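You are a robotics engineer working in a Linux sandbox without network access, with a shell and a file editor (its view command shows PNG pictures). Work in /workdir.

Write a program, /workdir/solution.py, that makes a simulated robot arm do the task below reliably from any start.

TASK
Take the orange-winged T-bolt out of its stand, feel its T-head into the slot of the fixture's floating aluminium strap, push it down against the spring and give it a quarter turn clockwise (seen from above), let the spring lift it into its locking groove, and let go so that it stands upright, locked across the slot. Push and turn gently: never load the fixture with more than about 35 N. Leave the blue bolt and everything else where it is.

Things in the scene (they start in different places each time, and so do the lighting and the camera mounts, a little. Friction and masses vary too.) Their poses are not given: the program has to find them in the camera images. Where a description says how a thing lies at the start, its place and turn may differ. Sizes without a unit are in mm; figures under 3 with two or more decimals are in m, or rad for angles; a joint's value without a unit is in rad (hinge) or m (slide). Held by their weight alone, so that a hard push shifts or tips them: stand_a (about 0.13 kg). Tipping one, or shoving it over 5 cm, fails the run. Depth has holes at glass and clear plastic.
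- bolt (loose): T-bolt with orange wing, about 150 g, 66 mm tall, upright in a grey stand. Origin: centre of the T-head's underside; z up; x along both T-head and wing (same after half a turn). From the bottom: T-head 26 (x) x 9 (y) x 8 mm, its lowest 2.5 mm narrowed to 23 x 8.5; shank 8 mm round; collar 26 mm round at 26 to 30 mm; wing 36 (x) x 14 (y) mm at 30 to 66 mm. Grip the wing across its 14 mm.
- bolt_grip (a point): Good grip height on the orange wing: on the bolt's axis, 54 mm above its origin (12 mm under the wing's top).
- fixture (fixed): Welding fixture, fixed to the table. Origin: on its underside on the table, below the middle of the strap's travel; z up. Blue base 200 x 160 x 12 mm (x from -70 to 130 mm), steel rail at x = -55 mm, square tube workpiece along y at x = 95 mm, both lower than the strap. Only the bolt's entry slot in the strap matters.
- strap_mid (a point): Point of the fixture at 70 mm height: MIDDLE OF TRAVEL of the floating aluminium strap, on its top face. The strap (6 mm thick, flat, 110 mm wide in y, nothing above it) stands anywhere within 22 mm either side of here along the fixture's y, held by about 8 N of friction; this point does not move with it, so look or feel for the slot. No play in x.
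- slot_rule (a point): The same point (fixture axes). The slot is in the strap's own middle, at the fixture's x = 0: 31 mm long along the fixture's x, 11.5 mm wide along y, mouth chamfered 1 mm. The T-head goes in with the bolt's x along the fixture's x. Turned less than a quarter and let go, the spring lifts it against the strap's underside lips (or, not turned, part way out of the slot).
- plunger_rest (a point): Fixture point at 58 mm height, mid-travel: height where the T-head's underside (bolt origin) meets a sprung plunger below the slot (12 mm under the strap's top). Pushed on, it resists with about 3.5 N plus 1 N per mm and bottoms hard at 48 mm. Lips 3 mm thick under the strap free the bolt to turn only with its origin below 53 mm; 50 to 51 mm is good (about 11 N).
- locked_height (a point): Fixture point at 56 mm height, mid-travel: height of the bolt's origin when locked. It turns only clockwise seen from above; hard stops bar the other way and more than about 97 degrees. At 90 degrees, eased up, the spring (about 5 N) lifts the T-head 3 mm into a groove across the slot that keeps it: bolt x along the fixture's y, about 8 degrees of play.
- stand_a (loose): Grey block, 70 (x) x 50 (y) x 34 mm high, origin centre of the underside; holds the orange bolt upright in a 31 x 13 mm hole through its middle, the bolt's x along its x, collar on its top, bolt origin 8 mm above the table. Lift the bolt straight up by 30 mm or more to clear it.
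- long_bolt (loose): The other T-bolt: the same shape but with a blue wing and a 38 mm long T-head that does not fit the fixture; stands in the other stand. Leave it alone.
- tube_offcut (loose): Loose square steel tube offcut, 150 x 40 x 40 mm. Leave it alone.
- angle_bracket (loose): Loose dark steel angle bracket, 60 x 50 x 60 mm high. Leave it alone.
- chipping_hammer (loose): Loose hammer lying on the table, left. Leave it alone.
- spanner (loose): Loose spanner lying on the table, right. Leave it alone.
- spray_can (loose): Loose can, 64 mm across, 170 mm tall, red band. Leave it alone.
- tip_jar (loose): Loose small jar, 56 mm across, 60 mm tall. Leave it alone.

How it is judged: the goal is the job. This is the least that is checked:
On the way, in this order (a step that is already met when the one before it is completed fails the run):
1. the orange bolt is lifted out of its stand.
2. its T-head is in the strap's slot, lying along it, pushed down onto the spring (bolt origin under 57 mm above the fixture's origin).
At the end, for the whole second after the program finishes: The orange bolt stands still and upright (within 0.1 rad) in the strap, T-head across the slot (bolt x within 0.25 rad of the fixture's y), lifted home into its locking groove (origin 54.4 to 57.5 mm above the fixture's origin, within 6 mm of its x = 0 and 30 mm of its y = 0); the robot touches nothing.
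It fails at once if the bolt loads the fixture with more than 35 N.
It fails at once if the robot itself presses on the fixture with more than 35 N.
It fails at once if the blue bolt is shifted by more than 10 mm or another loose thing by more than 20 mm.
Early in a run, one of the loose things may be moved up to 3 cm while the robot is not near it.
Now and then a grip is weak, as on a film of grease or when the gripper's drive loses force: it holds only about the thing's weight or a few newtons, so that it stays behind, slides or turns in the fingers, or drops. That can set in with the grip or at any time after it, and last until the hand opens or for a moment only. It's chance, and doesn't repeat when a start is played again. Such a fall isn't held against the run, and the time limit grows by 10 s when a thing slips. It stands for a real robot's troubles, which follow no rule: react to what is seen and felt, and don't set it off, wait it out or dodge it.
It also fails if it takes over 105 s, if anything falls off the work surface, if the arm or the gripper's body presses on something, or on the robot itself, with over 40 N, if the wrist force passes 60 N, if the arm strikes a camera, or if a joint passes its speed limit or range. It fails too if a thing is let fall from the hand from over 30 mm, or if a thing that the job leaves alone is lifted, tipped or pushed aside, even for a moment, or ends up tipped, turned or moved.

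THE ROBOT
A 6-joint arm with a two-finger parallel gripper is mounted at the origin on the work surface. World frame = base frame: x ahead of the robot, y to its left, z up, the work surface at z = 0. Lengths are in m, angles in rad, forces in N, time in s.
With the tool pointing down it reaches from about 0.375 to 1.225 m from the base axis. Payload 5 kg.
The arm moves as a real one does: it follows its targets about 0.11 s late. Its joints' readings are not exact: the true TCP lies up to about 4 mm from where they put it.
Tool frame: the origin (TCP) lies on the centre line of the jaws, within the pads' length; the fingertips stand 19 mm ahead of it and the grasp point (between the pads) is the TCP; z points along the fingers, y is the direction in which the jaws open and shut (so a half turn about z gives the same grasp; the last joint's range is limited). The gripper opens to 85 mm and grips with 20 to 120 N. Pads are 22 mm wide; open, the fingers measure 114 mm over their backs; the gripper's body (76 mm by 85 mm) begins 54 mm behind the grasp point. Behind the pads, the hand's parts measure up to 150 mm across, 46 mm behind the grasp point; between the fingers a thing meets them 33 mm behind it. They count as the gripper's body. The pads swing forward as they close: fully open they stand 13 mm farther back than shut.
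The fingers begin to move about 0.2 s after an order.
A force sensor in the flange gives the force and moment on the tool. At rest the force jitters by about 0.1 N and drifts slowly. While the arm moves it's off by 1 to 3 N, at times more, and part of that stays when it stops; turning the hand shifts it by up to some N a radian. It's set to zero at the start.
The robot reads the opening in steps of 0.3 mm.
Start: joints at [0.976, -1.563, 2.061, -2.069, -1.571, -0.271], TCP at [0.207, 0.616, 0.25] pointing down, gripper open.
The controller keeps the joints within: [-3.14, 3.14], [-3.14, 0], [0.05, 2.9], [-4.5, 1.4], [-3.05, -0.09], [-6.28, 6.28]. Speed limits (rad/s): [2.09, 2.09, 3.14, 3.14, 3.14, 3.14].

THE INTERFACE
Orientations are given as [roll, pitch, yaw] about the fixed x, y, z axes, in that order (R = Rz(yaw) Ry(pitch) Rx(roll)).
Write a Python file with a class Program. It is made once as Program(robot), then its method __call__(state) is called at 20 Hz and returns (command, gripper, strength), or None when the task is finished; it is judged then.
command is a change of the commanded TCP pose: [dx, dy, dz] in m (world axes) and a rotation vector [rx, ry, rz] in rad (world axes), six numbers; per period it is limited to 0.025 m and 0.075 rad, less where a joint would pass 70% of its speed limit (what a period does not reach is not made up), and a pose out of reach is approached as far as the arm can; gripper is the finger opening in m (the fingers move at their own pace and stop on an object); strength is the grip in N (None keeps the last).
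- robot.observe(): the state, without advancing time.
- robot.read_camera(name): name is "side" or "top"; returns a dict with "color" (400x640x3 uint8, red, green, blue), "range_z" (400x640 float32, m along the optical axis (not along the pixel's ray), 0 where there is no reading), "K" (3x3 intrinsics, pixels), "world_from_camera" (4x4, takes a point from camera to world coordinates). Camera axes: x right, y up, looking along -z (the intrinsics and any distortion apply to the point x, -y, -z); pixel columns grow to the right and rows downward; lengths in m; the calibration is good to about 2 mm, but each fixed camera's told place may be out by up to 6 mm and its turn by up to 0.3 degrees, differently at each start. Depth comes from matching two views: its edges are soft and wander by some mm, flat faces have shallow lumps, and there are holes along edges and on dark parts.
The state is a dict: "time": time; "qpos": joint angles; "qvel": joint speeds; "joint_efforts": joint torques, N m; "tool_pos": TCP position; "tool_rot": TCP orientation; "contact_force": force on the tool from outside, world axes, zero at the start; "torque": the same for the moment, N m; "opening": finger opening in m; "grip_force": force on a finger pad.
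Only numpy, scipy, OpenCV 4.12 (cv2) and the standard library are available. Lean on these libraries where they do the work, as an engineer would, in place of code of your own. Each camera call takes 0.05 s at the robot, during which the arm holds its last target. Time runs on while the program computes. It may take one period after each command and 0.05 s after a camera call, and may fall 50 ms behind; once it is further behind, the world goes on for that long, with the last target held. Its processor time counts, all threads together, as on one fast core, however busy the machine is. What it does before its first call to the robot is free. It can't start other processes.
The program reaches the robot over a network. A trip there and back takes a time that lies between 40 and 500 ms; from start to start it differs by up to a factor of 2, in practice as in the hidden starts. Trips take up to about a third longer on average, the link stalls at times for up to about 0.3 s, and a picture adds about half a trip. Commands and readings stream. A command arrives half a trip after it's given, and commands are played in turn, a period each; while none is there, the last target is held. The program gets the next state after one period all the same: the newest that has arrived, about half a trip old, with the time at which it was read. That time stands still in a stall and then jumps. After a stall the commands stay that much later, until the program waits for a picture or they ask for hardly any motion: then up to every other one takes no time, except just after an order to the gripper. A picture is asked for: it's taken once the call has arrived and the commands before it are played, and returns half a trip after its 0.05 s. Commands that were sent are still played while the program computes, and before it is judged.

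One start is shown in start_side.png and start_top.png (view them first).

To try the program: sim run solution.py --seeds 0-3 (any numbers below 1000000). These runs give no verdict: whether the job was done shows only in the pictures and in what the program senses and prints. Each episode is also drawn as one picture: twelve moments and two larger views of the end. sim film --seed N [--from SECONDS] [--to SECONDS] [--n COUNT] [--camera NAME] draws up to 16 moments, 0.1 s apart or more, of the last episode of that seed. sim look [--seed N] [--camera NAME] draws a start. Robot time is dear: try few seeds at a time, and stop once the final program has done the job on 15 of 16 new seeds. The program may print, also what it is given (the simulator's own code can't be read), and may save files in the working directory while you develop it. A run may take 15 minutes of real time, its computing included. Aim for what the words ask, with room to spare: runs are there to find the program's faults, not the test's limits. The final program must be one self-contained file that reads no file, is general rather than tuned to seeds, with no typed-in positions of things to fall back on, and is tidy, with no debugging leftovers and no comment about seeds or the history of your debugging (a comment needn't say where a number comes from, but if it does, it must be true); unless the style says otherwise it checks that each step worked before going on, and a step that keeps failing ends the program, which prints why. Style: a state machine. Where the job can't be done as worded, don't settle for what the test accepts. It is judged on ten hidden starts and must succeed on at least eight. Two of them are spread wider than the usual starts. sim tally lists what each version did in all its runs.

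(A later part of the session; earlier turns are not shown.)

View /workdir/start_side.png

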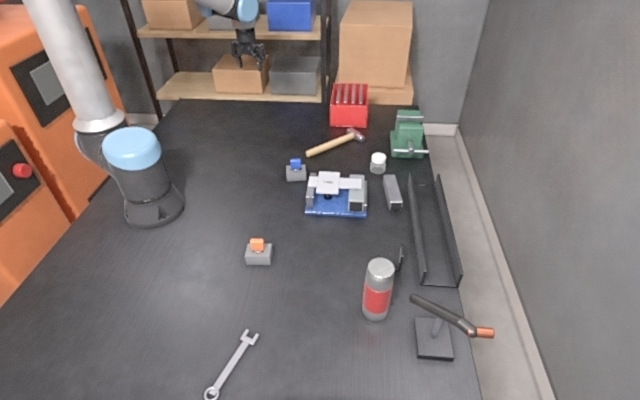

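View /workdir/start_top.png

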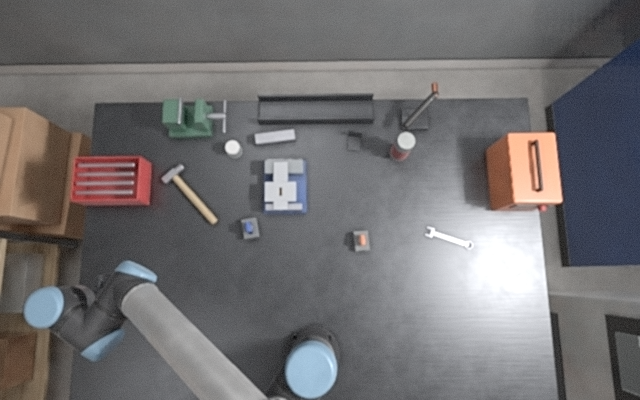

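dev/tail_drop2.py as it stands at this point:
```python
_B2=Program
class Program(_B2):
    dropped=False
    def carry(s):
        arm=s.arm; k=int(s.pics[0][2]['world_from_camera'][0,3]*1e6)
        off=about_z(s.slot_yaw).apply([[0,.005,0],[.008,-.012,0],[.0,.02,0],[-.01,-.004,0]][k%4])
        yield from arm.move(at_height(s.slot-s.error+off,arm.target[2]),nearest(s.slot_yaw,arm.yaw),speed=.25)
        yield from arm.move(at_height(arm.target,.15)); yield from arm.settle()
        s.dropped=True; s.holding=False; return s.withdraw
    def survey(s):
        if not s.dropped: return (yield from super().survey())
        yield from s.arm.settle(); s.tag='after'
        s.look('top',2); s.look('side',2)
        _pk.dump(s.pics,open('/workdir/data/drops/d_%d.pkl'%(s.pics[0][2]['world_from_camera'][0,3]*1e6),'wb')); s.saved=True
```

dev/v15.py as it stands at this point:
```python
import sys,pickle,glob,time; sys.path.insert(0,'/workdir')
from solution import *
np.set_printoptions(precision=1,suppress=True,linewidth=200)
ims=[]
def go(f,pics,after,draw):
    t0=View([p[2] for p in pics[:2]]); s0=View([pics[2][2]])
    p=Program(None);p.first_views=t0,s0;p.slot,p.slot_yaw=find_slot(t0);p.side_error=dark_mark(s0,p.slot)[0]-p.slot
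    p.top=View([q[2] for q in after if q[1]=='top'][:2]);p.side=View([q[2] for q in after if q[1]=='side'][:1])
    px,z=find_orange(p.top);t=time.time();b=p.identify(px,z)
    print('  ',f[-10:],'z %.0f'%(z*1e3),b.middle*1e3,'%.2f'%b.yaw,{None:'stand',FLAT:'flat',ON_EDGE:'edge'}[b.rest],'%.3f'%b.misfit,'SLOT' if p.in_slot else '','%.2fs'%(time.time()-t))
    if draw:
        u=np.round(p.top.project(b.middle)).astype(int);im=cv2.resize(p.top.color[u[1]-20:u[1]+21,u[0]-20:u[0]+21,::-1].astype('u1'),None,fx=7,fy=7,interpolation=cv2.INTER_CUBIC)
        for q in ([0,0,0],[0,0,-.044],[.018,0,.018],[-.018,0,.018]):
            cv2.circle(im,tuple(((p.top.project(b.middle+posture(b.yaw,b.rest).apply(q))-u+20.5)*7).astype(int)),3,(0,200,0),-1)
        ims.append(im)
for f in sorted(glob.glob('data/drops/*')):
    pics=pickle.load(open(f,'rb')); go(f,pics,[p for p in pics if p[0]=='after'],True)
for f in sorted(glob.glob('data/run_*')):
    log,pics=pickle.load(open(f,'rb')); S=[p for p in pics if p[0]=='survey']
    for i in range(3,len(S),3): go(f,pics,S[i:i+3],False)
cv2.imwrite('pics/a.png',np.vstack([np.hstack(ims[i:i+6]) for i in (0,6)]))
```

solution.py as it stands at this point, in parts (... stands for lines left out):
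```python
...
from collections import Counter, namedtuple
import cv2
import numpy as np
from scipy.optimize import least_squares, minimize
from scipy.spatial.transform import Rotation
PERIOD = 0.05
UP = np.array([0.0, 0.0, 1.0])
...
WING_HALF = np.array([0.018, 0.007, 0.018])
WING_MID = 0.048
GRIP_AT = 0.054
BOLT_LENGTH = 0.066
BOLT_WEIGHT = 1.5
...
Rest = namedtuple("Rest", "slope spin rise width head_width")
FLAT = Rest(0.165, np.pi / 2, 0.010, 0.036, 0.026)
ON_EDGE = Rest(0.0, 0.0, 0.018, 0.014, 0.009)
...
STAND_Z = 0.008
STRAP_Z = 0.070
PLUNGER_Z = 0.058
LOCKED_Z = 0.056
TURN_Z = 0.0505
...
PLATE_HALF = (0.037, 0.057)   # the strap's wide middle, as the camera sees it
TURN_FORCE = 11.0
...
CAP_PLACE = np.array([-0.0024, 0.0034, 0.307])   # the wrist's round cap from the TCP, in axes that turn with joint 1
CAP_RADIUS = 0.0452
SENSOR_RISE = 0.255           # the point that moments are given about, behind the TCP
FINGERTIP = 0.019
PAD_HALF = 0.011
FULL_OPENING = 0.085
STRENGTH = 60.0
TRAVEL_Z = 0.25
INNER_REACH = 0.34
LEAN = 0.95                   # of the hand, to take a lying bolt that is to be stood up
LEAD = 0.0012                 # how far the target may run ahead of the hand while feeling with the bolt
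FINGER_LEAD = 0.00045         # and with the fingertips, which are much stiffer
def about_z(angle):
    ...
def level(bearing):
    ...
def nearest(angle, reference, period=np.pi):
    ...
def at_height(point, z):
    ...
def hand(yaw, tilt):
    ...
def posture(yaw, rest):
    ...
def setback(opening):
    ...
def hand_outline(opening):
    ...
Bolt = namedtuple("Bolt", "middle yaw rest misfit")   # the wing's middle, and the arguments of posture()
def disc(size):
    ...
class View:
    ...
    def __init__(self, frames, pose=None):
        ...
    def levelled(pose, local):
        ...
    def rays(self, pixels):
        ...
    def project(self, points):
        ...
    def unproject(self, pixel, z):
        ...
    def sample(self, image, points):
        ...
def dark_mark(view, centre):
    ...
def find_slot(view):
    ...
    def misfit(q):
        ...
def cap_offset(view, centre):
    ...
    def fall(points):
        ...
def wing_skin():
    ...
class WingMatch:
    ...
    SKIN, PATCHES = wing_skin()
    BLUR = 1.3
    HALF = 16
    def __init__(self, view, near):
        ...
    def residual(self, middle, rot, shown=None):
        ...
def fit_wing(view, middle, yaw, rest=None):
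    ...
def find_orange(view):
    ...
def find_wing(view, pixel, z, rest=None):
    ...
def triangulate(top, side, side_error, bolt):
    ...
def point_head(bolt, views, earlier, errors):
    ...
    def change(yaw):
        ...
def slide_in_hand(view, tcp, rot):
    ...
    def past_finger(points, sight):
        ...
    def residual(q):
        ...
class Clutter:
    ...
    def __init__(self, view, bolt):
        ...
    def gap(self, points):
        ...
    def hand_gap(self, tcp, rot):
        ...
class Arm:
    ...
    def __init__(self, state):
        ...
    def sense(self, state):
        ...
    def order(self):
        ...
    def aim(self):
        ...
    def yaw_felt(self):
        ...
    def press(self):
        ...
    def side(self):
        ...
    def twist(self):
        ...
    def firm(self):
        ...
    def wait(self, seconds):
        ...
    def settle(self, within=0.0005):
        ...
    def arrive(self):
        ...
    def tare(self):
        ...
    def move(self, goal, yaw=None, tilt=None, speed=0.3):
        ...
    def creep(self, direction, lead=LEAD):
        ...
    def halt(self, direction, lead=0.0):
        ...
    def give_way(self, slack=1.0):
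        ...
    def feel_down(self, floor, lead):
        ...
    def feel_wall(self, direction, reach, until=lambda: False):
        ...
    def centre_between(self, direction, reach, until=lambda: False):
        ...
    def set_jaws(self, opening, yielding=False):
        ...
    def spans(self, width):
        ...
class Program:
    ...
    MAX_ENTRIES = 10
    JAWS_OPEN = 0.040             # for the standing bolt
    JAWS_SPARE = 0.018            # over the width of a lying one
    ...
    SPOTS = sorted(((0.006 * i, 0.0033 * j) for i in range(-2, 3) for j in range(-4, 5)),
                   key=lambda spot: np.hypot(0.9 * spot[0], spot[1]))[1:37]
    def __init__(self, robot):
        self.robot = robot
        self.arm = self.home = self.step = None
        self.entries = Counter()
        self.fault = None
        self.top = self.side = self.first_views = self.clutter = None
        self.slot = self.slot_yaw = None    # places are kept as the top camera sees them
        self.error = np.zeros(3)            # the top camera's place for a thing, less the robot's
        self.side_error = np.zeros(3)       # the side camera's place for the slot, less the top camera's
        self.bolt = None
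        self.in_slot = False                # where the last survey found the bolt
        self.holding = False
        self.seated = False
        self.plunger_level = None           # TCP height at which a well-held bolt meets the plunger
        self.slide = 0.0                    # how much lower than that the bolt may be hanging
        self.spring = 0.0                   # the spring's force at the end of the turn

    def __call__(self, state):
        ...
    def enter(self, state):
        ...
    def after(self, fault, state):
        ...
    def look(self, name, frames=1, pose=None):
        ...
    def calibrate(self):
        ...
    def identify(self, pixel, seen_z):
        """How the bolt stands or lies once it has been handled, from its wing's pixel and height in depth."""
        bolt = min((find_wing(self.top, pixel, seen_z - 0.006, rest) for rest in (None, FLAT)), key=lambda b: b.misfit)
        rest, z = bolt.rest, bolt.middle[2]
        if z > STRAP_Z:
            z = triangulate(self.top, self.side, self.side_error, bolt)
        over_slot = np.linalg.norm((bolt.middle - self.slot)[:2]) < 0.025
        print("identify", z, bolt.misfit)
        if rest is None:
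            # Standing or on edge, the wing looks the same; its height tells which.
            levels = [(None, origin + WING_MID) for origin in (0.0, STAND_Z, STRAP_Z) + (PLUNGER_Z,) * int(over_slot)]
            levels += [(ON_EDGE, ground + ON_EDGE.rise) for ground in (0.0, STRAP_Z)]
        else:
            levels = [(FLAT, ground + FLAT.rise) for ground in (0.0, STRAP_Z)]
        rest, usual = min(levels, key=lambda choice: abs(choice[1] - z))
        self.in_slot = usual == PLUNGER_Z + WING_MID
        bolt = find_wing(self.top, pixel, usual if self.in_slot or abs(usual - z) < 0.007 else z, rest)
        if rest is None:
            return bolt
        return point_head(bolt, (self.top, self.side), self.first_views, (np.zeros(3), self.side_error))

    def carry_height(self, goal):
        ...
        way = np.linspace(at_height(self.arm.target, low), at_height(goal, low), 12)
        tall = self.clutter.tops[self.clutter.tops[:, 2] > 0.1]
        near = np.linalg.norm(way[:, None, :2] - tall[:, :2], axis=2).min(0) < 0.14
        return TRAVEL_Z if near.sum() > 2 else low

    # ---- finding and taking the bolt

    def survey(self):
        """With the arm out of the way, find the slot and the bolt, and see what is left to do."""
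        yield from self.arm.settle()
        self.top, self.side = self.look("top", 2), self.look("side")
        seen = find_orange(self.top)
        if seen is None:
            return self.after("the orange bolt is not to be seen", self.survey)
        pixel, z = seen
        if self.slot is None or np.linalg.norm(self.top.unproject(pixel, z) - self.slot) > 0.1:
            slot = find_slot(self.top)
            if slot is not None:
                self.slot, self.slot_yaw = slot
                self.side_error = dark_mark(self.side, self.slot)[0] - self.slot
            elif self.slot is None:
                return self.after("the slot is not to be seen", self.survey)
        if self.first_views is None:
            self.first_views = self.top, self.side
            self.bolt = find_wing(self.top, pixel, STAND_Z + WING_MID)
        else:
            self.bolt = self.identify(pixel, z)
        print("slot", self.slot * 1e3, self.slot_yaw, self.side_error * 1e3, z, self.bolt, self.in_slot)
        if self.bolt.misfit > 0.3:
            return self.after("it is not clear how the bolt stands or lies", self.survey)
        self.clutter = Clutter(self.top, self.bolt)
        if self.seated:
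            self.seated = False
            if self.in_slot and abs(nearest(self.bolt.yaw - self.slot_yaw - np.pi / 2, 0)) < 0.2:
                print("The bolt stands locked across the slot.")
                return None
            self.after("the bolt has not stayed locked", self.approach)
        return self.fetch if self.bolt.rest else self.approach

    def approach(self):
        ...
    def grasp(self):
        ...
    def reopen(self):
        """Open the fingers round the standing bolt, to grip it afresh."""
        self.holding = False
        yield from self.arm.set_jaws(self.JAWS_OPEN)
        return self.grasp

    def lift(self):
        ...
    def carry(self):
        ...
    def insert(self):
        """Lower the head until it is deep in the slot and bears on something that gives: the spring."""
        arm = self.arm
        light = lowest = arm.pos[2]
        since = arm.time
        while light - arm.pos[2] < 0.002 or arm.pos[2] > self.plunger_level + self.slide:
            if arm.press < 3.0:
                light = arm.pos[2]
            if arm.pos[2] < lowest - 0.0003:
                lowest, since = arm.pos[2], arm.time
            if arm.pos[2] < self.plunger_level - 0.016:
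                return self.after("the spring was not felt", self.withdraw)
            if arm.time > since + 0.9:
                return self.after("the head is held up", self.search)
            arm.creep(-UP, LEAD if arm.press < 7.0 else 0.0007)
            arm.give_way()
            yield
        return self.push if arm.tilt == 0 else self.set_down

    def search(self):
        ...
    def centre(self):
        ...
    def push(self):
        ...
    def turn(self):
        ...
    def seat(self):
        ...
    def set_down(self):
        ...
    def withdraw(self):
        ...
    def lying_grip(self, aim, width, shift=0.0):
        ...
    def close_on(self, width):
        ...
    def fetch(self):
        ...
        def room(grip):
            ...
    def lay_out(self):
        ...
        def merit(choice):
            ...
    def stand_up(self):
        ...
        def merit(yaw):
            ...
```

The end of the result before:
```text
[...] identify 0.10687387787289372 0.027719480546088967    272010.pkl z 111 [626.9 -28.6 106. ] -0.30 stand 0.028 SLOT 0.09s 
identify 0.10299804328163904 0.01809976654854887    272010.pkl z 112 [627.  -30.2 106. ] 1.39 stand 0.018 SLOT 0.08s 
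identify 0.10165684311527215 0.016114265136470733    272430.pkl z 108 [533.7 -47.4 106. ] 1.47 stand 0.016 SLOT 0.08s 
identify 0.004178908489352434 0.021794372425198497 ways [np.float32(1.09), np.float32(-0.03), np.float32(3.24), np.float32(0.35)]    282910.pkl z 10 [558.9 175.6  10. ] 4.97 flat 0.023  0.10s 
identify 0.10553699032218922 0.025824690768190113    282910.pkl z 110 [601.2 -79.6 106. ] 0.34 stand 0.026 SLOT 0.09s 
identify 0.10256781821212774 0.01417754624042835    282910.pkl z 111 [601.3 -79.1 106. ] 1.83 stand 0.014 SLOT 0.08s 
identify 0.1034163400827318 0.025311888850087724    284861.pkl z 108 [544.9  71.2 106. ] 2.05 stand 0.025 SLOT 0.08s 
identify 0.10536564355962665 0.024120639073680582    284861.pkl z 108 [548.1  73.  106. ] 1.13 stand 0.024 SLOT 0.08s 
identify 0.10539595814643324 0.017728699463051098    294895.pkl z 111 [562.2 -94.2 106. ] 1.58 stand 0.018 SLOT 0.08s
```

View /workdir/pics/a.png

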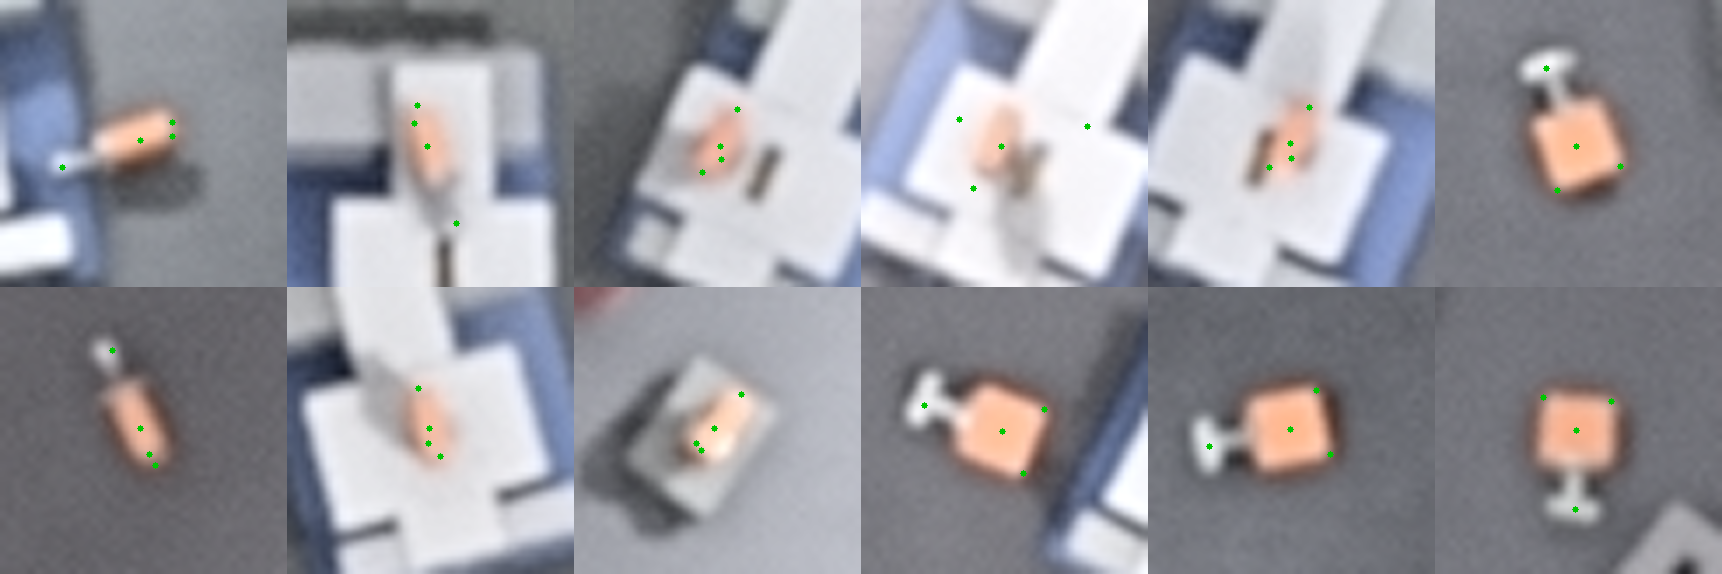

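```bash
cd /workdir; python3 - <<'E'
s=open('solution.py').read()
def rep(a,b,n=1):
    global s
    assert s.count(a)==n,(s.count(a),a)
    s=s.replace(a,b)
def between(a,b,new):
    global s
    i=s.index(a); j=s.index(b,i) if b else len(s)
    s=s[:i]+new+s[j:]
between("        bolt = min((find_wing(self.top, pixel, seen_z","        rest, usual = min(",'''        could_be_flat = seen_z < 0.053 or STRAP_Z < seen_z < 0.097      # not at a standing wing's usual heights
        bolt = min((find_wing(self.top, pixel, seen_z - 0.006, rest) for rest in [None] + [FLAT] * int(could_be_flat)),
                   key=lambda fit: fit.misfit)
        z = bolt.middle[2]
        if z > STRAP_Z:
            z = triangulate(self.top, self.side, self.side_error, bolt)
        in_slot = [(None, PLUNGER_Z + WING_MID)] if np.linalg.norm((bolt.middle - self.slot)[:2]) < 0.025 else []
        if in_slot and self.inserted and z > STRAP_Z + ON_EDGE.rise:
            levels = in_slot
        elif bolt.rest is FLAT:
            levels = [(FLAT, ground + FLAT.rise) for ground in (0.0, STRAP_Z)]
        else:
            # Standing or on edge, the wing looks the same; its height tells which.
            levels = (in_slot + [(None, origin + WING_MID) for origin in (0.0, STAND_Z, STRAP_Z)]
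                      + [(ON_EDGE, ground + ON_EDGE.rise) for ground in (0.0, STRAP_Z)])
''')
rep("self.in_slot = usual == PLUNGER_Z + WING_MID","self.in_slot = self.inserted = (rest, usual) in in_slot")
rep('''        self.holding = False
        self.seated = False
''','''        self.holding = False
        self.inserted = False               # whether the head has been felt in the slot
        self.seated = False                 # and in its groove
''')
rep("        return self.push if arm.tilt == 0","        self.inserted = True\n        return self.push if arm.tilt == 0")
open('solution.py','w').write(s)
s=open('dev/tail_drop2.py').read()
s=s[:s.index("    def survey")].replace("        arm=s.arm; k=","        if s.dropped: return (yield from super().carry())\n        arm=s.arm; k=")
open('dev/tail_drop2.py','w').write(s)
E
python3 dev/v15.py | grep pkl | head -6
cat > dev/v16.py <<'E'
import sys,pickle,glob,time; sys.path.insert(0,'/workdir')
from solution import *
for f in sorted(glob.glob('data/run_*')):
    log,pics=pickle.load(open(f,'rb'))
    t=View([p[2] for p in pics[:2]]); s=View([pics[2][2]]);slot,_=find_slot(t);se=dark_mark(s,slot)[0]-slot
    b=find_wing(t,find_orange(t)[0],.056);before=fit_wing(s,b.middle+se,b.yaw)
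    c=[p[2] for p in pics if p[0]=='approach' and p[1]=='side'][0];o=[]
    for d in [(0,0)]+[(r*np.cos(a),r*np.sin(a)) for r in(.008,.015,.03) for a in np.arange(0,6.2,1.05)]:
        k=np.round(s.project(b.middle+[*d,0])-s.project(b.middle)).astype(int)
        c2=dict(c,color=np.roll(c['color'],k[::-1],(0,1)),range_z=np.roll(c['range_z'],k[::-1],(0,1)))
        now=fit_wing(View([c2],s.pose),before.middle,before.yaw)
        o.append('M' if now.misfit>before.misfit+.2 or np.linalg.norm(now.middle-before.middle)>.005 else '.')
    print(f[9:15],'%.2f'%before.misfit,''.join(o))
E
python3 dev/v16.py
cat solution.py dev/tail.py dev/tail_drop2.py > dev/run2.py; sim run dev/run2.py --seeds 18-21 | grep -v -E "^    (moved|inhand|cap)" | sed -E 's/rest=Rest\(slope=([0-9.]+)[^)]*\)/\1/g; s/np.float(64|32)//g'
```

```text
   263224.pkl z 29 [590.4 -36.8  18. ] 5.05 edge 0.022  0.09s
   267323.pkl z 102 [656.7 -90.9  88. ] 0.36 edge 0.019  0.07s
   289810.pkl z 124 [517.8 -14.5 118. ] -0.49 stand 0.035  0.06s
   294454.pkl z 120 [548.1 -33.4 118. ] -0.33 stand 0.061  0.06s
   299037.pkl z 122 [558.2 -19.2 118. ] 2.55 stand 0.028  0.06s
   253033.pkl z 11 [ 458.1 -280.1   10. ] 3.61 flat 0.023  0.10s
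253033 0.03 .MMMMMMMMMMMMMMMMMM
255061 0.04 .MMMMMMMMMMMMMMMMMM
263821 0.02 .MMMMMMMMMMMMMMMMMM
264519 0.03 .MMMMMMMMMMMMMMMMMM
265990 0.02 .MMMMMMMMMMMMMMMMMM
268142 0.02 .MMMMMMMMMMMMMMMMMM
272010 0.02 .MMMMMMMMMMMMMMMMMM
272430 0.02 .MMMMMMMMMMMMMMMMMM
276483 0.04 .MMMMMMMMMMMMMMMMMM
279523 0.01 .MMMMMMMMMMMMMMMMMM
282910 0.02 .MMMMMMMMMMMMMMMMMM
284861 0.01 .MMMMMMMMMMMMMMMMMM
292251 0.01 .MMMMMMMMMMMMMMMMMM
294895 0.01 .MMMMMMMMMMMMMMMMMM
297391 0.03 .MMMMMMMMMMMMMMMMMM
297857 0.02 .MMMMMMMMMMMMMMMMMM
seed 18: ran (52.57 s, 0.37 s of it while the program computed)
  peaks (forces smoothed over 0.04 s; joint_speed as a share of its limit): {'wrist_N': 14.99, 'joint_speed': 0.34}
  printed:
      0.0 s  survey
    slot [561.1714  -4.2699  70.    ] -0.4215463032727561 [-4.3319  0.8326  0.    ] 0.06549902659459206 Bolt(middle=array([0.5993, 0.3451, 0.056 ]), yaw=(3.282186701191141), rest=None, misfit=(0.011360040758883482)) False
      0.6 s  approach
      4.3 s  grasp
      6.5 s  lift
      7.8 s  carry
      9.9 s  withdraw
     14.1 s  survey
    slot [561.1714  -4.2699  70.    ] -0.4215463032727561 [-4.3319  0.8326  0.    ] 0.11822603373203411 Bolt(middle=array([ 0.559 , -0.0183,  0.118 ]), yaw=(2.5749557792774547), rest=None, misfit=(0.026605227155200806)) False
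     15.1 s  approach
     19.7 s  grasp
     21.8 s  lift
     22.7 s  carry
     24.9 s  insert
     27.0 s    the head is held up
     27.0 s  search
     32.5 s  insert
     35.8 s  push
    push 0.0008806231181126278 11.648163066749408 [-1.4691  0.4657 -0.    ]
     38.2 s  turn
    turn 0.10582201918273465 10.179293983095192 [ 4.749  -0.7985 -0.    ] 0.08383408026696373
     42.4 s  seat
    seat 0.00188603453197346 1.4510350648501442 [ 2.7617 -1.0146 -0.    ] 0.04557913597908203
     45.0 s  withdraw
     50.2 s  survey
    slot [561.1714  -4.2699  70.    ] -0.4215463032727561 [-4.3319  0.8326  0.    ] 0.10839852383841708 Bolt(middle=array([ 0.5556, -0.0052,  0.106 ]), yaw=(1.1548235258554673), rest=None, misfit=(0.02103153442541573)) True
    The bolt stands locked across the slot.
    /workdir/data/run_299037.pkl
seed 19: ran (52.83 s, 0.48 s of it while the program computed)
  peaks (forces smoothed over 0.04 s; joint_speed as a share of its limit): {'wrist_N': 16.11, 'joint_speed': 0.34}
  printed:
      0.0 s  survey
    slot [512.214  -35.6909  70.    ] -0.4401094858193443 [-3.5418 -7.6444  0.    ] 0.0633202547917886 Bolt(middle=array([0.5195, 0.2474, 0.056 ]), yaw=(-0.07369217941698385), rest=None, misfit=(0.024988468775992707)) False
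      0.7 s  approach
      4.7 s  grasp
      6.9 s  lift
      8.3 s  carry
      9.9 s  withdraw
     14.3 s  survey
    slot [512.214  -35.6909  70.    ] -0.4401094858193443 [-3.5418 -7.6444  0.    ] 0.12327699979384632 Bolt(middle=array([ 0.5198, -0.0171,  0.118 ]), yaw=(2.637691930536648), rest=None, misfit=(0.03614456543674718)) False
     15.6 s  approach
     20.3 s  grasp
     22.4 s  lift
     23.4 s  carry
     25.8 s  insert
     28.9 s    the head is held up
     28.9 s  search
     32.1 s  insert
     35.7 s  push
    push -0.00021084208533266036 9.813718982503314 [-1.3355  0.566  -0.    ]
     38.0 s  turn
    turn 0.10443075865932053 10.18036323833449 [ 0.0122 -0.2679 -0.    ] -0.015234429561602541
     42.2 s  seat
    seat 0.0009609306041455101 1.1218518746602901 [ 1.0779 -0.5623 -0.    ] -0.02569910368345651
     45.0 s  withdraw
     50.2 s  survey
    slot [512.214  -35.6909  70.    ] -0.4401094858193443 [-3.5418 -7.6444  0.    ] 0.10758161785783549 Bolt(middle=array([ 0.5104, -0.0355,  0.106 ]), yaw=(1.1580300831745758), rest=None, misfit=(0.015377675327377558)) True
    The bolt stands locked across the slot.
    /workdir/data/run_289810.pkl
seed 20: ran (81.63 s, 0.62 s of it while the program computed)
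  peaks (forces smoothed over 0.04 s; joint_speed as a share of its limit): {'wrist_N': 14.69, 'joint_speed': 0.44}
  printed:
      0.0 s  survey
    slot [ 595.9221 -100.8951   70.    ] 0.020870734589957328 [-4.1589 -7.669   0.    ] 0.06562237941175197 Bolt(middle=array([0.4273, 0.1253, 0.056 ]), yaw=(0.18808797378461464), rest=None, misfit=(0.029091782420048257)) False
      0.7 s  approach
      4.9 s  grasp
      7.3 s  lift
      8.7 s  carry
     10.5 s  withdraw
     15.0 s  survey
    ways [(-0.18), (3.03)]
    slot [ 595.5227 -100.5773   70.    ] 0.02224036089766926 [-4.0628 -7.7054  0.    ] 0.02750666398722812 Bolt(middle=array([0.6049, 0.0729, 0.018 ]), yaw=(2.997393343884059), 0.0, misfit=(0.03269705526777605)) False
     16.1 s  fetch
    room [0.012, 0.012, 0.012]
     22.3 s  lay_out
    lay [0.3512 0.3272 0.018 ] 2.0500000000000003 0.9865051317238717
     29.2 s  stand_up
    standup [0.0222 0.     0.0539] 0.02224036089766926 -1.0915926535897928 -0.6207963267948966
     38.7 s  insert
     42.1 s    the head is held up
     42.1 s  search
     45.3 s  insert
     48.8 s  set_down
     50.0 s  withdraw
     54.6 s  survey
    slot [ 595.5227 -100.5773   70.    ] 0.02224036089766926 [-4.0628 -7.7054  0.    ] 0.11164004071581979 Bolt(middle=array([ 0.5949, -0.1015,  0.106 ]), yaw=(0.10955809561007152), rest=None, misfit=(0.020938787630706668)) True
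     55.7 s  approach
     60.6 s  grasp
     62.8 s  insert
     63.7 s  push
    push -0.0009489489591452266 11.142700266405743 [-1.2466  0.5621 -0.    ]
     66.5 s  turn
    turn 0.10372504586350478 11.045167760906583 [-0.4788 -2.7479 -0.    ] 0.08236111918698996
     70.9 s  seat
    seat 0.0009514440970914972 0.6916251001086271 [ 1.9811 -2.0156 -0.    ] 0.07726254015521083
     73.7 s  withdraw
     78.6 s  survey
    slot [ 595.5227 -100.5773   70.    ] 0.02224036089766926 [-4.0628 -7.7054  0.    ] 0.11076463365847355 Bolt(middle=array([ 0.5954, -0.0978,  0.106 ]), yaw=(1.5106205834373658), rest=None, misfit=(0.018854088786185524)) True
    The bolt stands locked across the slot.
    /workdir/data/run_267323.pkl
seed 21: ran (52.07 s, 0.42 s of it while the program computed)
  peaks (forces smoothed over 0.04 s; joint_speed as a share of its limit): {'wrist_N': 9.55, 'joint_speed': 0.34}
  printed:
      0.0 s  survey
    slot [544.1615 -49.761   70.    ] -0.410349793186786 [-0.579  -0.5928  0.    ] 0.06525425340106172 Bolt(middle=array([0.6042, 0.3217, 0.056 ]), yaw=(2.317298955693428), rest=None, misfit=(0.032580898013359436)) False
      0.9 s  approach
      5.4 s  grasp
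      7.6 s  lift
      9.0 s  carry
     11.4 s  withdraw
     15.7 s  survey
    slot [544.1615 -49.761   70.    ] -0.410349793186786 [-0.579  -0.5928  0.    ] 0.1223765526970817 Bolt(middle=array([ 0.5482, -0.0331,  0.118 ]), yaw=(-0.3480969804544112), rest=None, misfit=(0.06680303590291703)) False
     17.1 s  approach
     21.8 s  grasp
     24.1 s  lift
     25.1 s  carry
     27.8 s  insert
     33.9 s  push
    push -9.370348176412913e-05 11.130181111555094 [-1.2789  0.5347 -0.    ]
     36.4 s  turn
    turn 0.10453857017778535 10.890623293508806 [ 0.2186 -0.175  -0.    ] -0.08272545436281317
     41.0 s  seat
    seat 0.00017921866582991386 0.8755352809118695 [ 1.5273 -0.7408 -0.    ] -0.0916045680133215
     44.0 s  withdraw
     49.2 s  survey
    slot [544.1615 -49.761   70.    ] -0.410349793186786 [-0.579  -0.5928  0.    ] 0.1103594660277748 Bolt(middle=array([ 0.5431, -0.05  ,  0.106 ]), yaw=(1.176238063124216), rest=None, misfit=(0.01523206130576112)) True
    The bolt stands locked across the slot.
    /workdir/data/run_294454.pkl
seed 18 drawn, picture: /workdir/pics/film_55_18.png
seed 19 drawn, picture: /workdir/pics/film_55_19.png
seed 20 drawn, picture: /workdir/pics/film_55_20.png
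seed 21 drawn, picture: /workdir/pics/film_55_21.png
4 run
```

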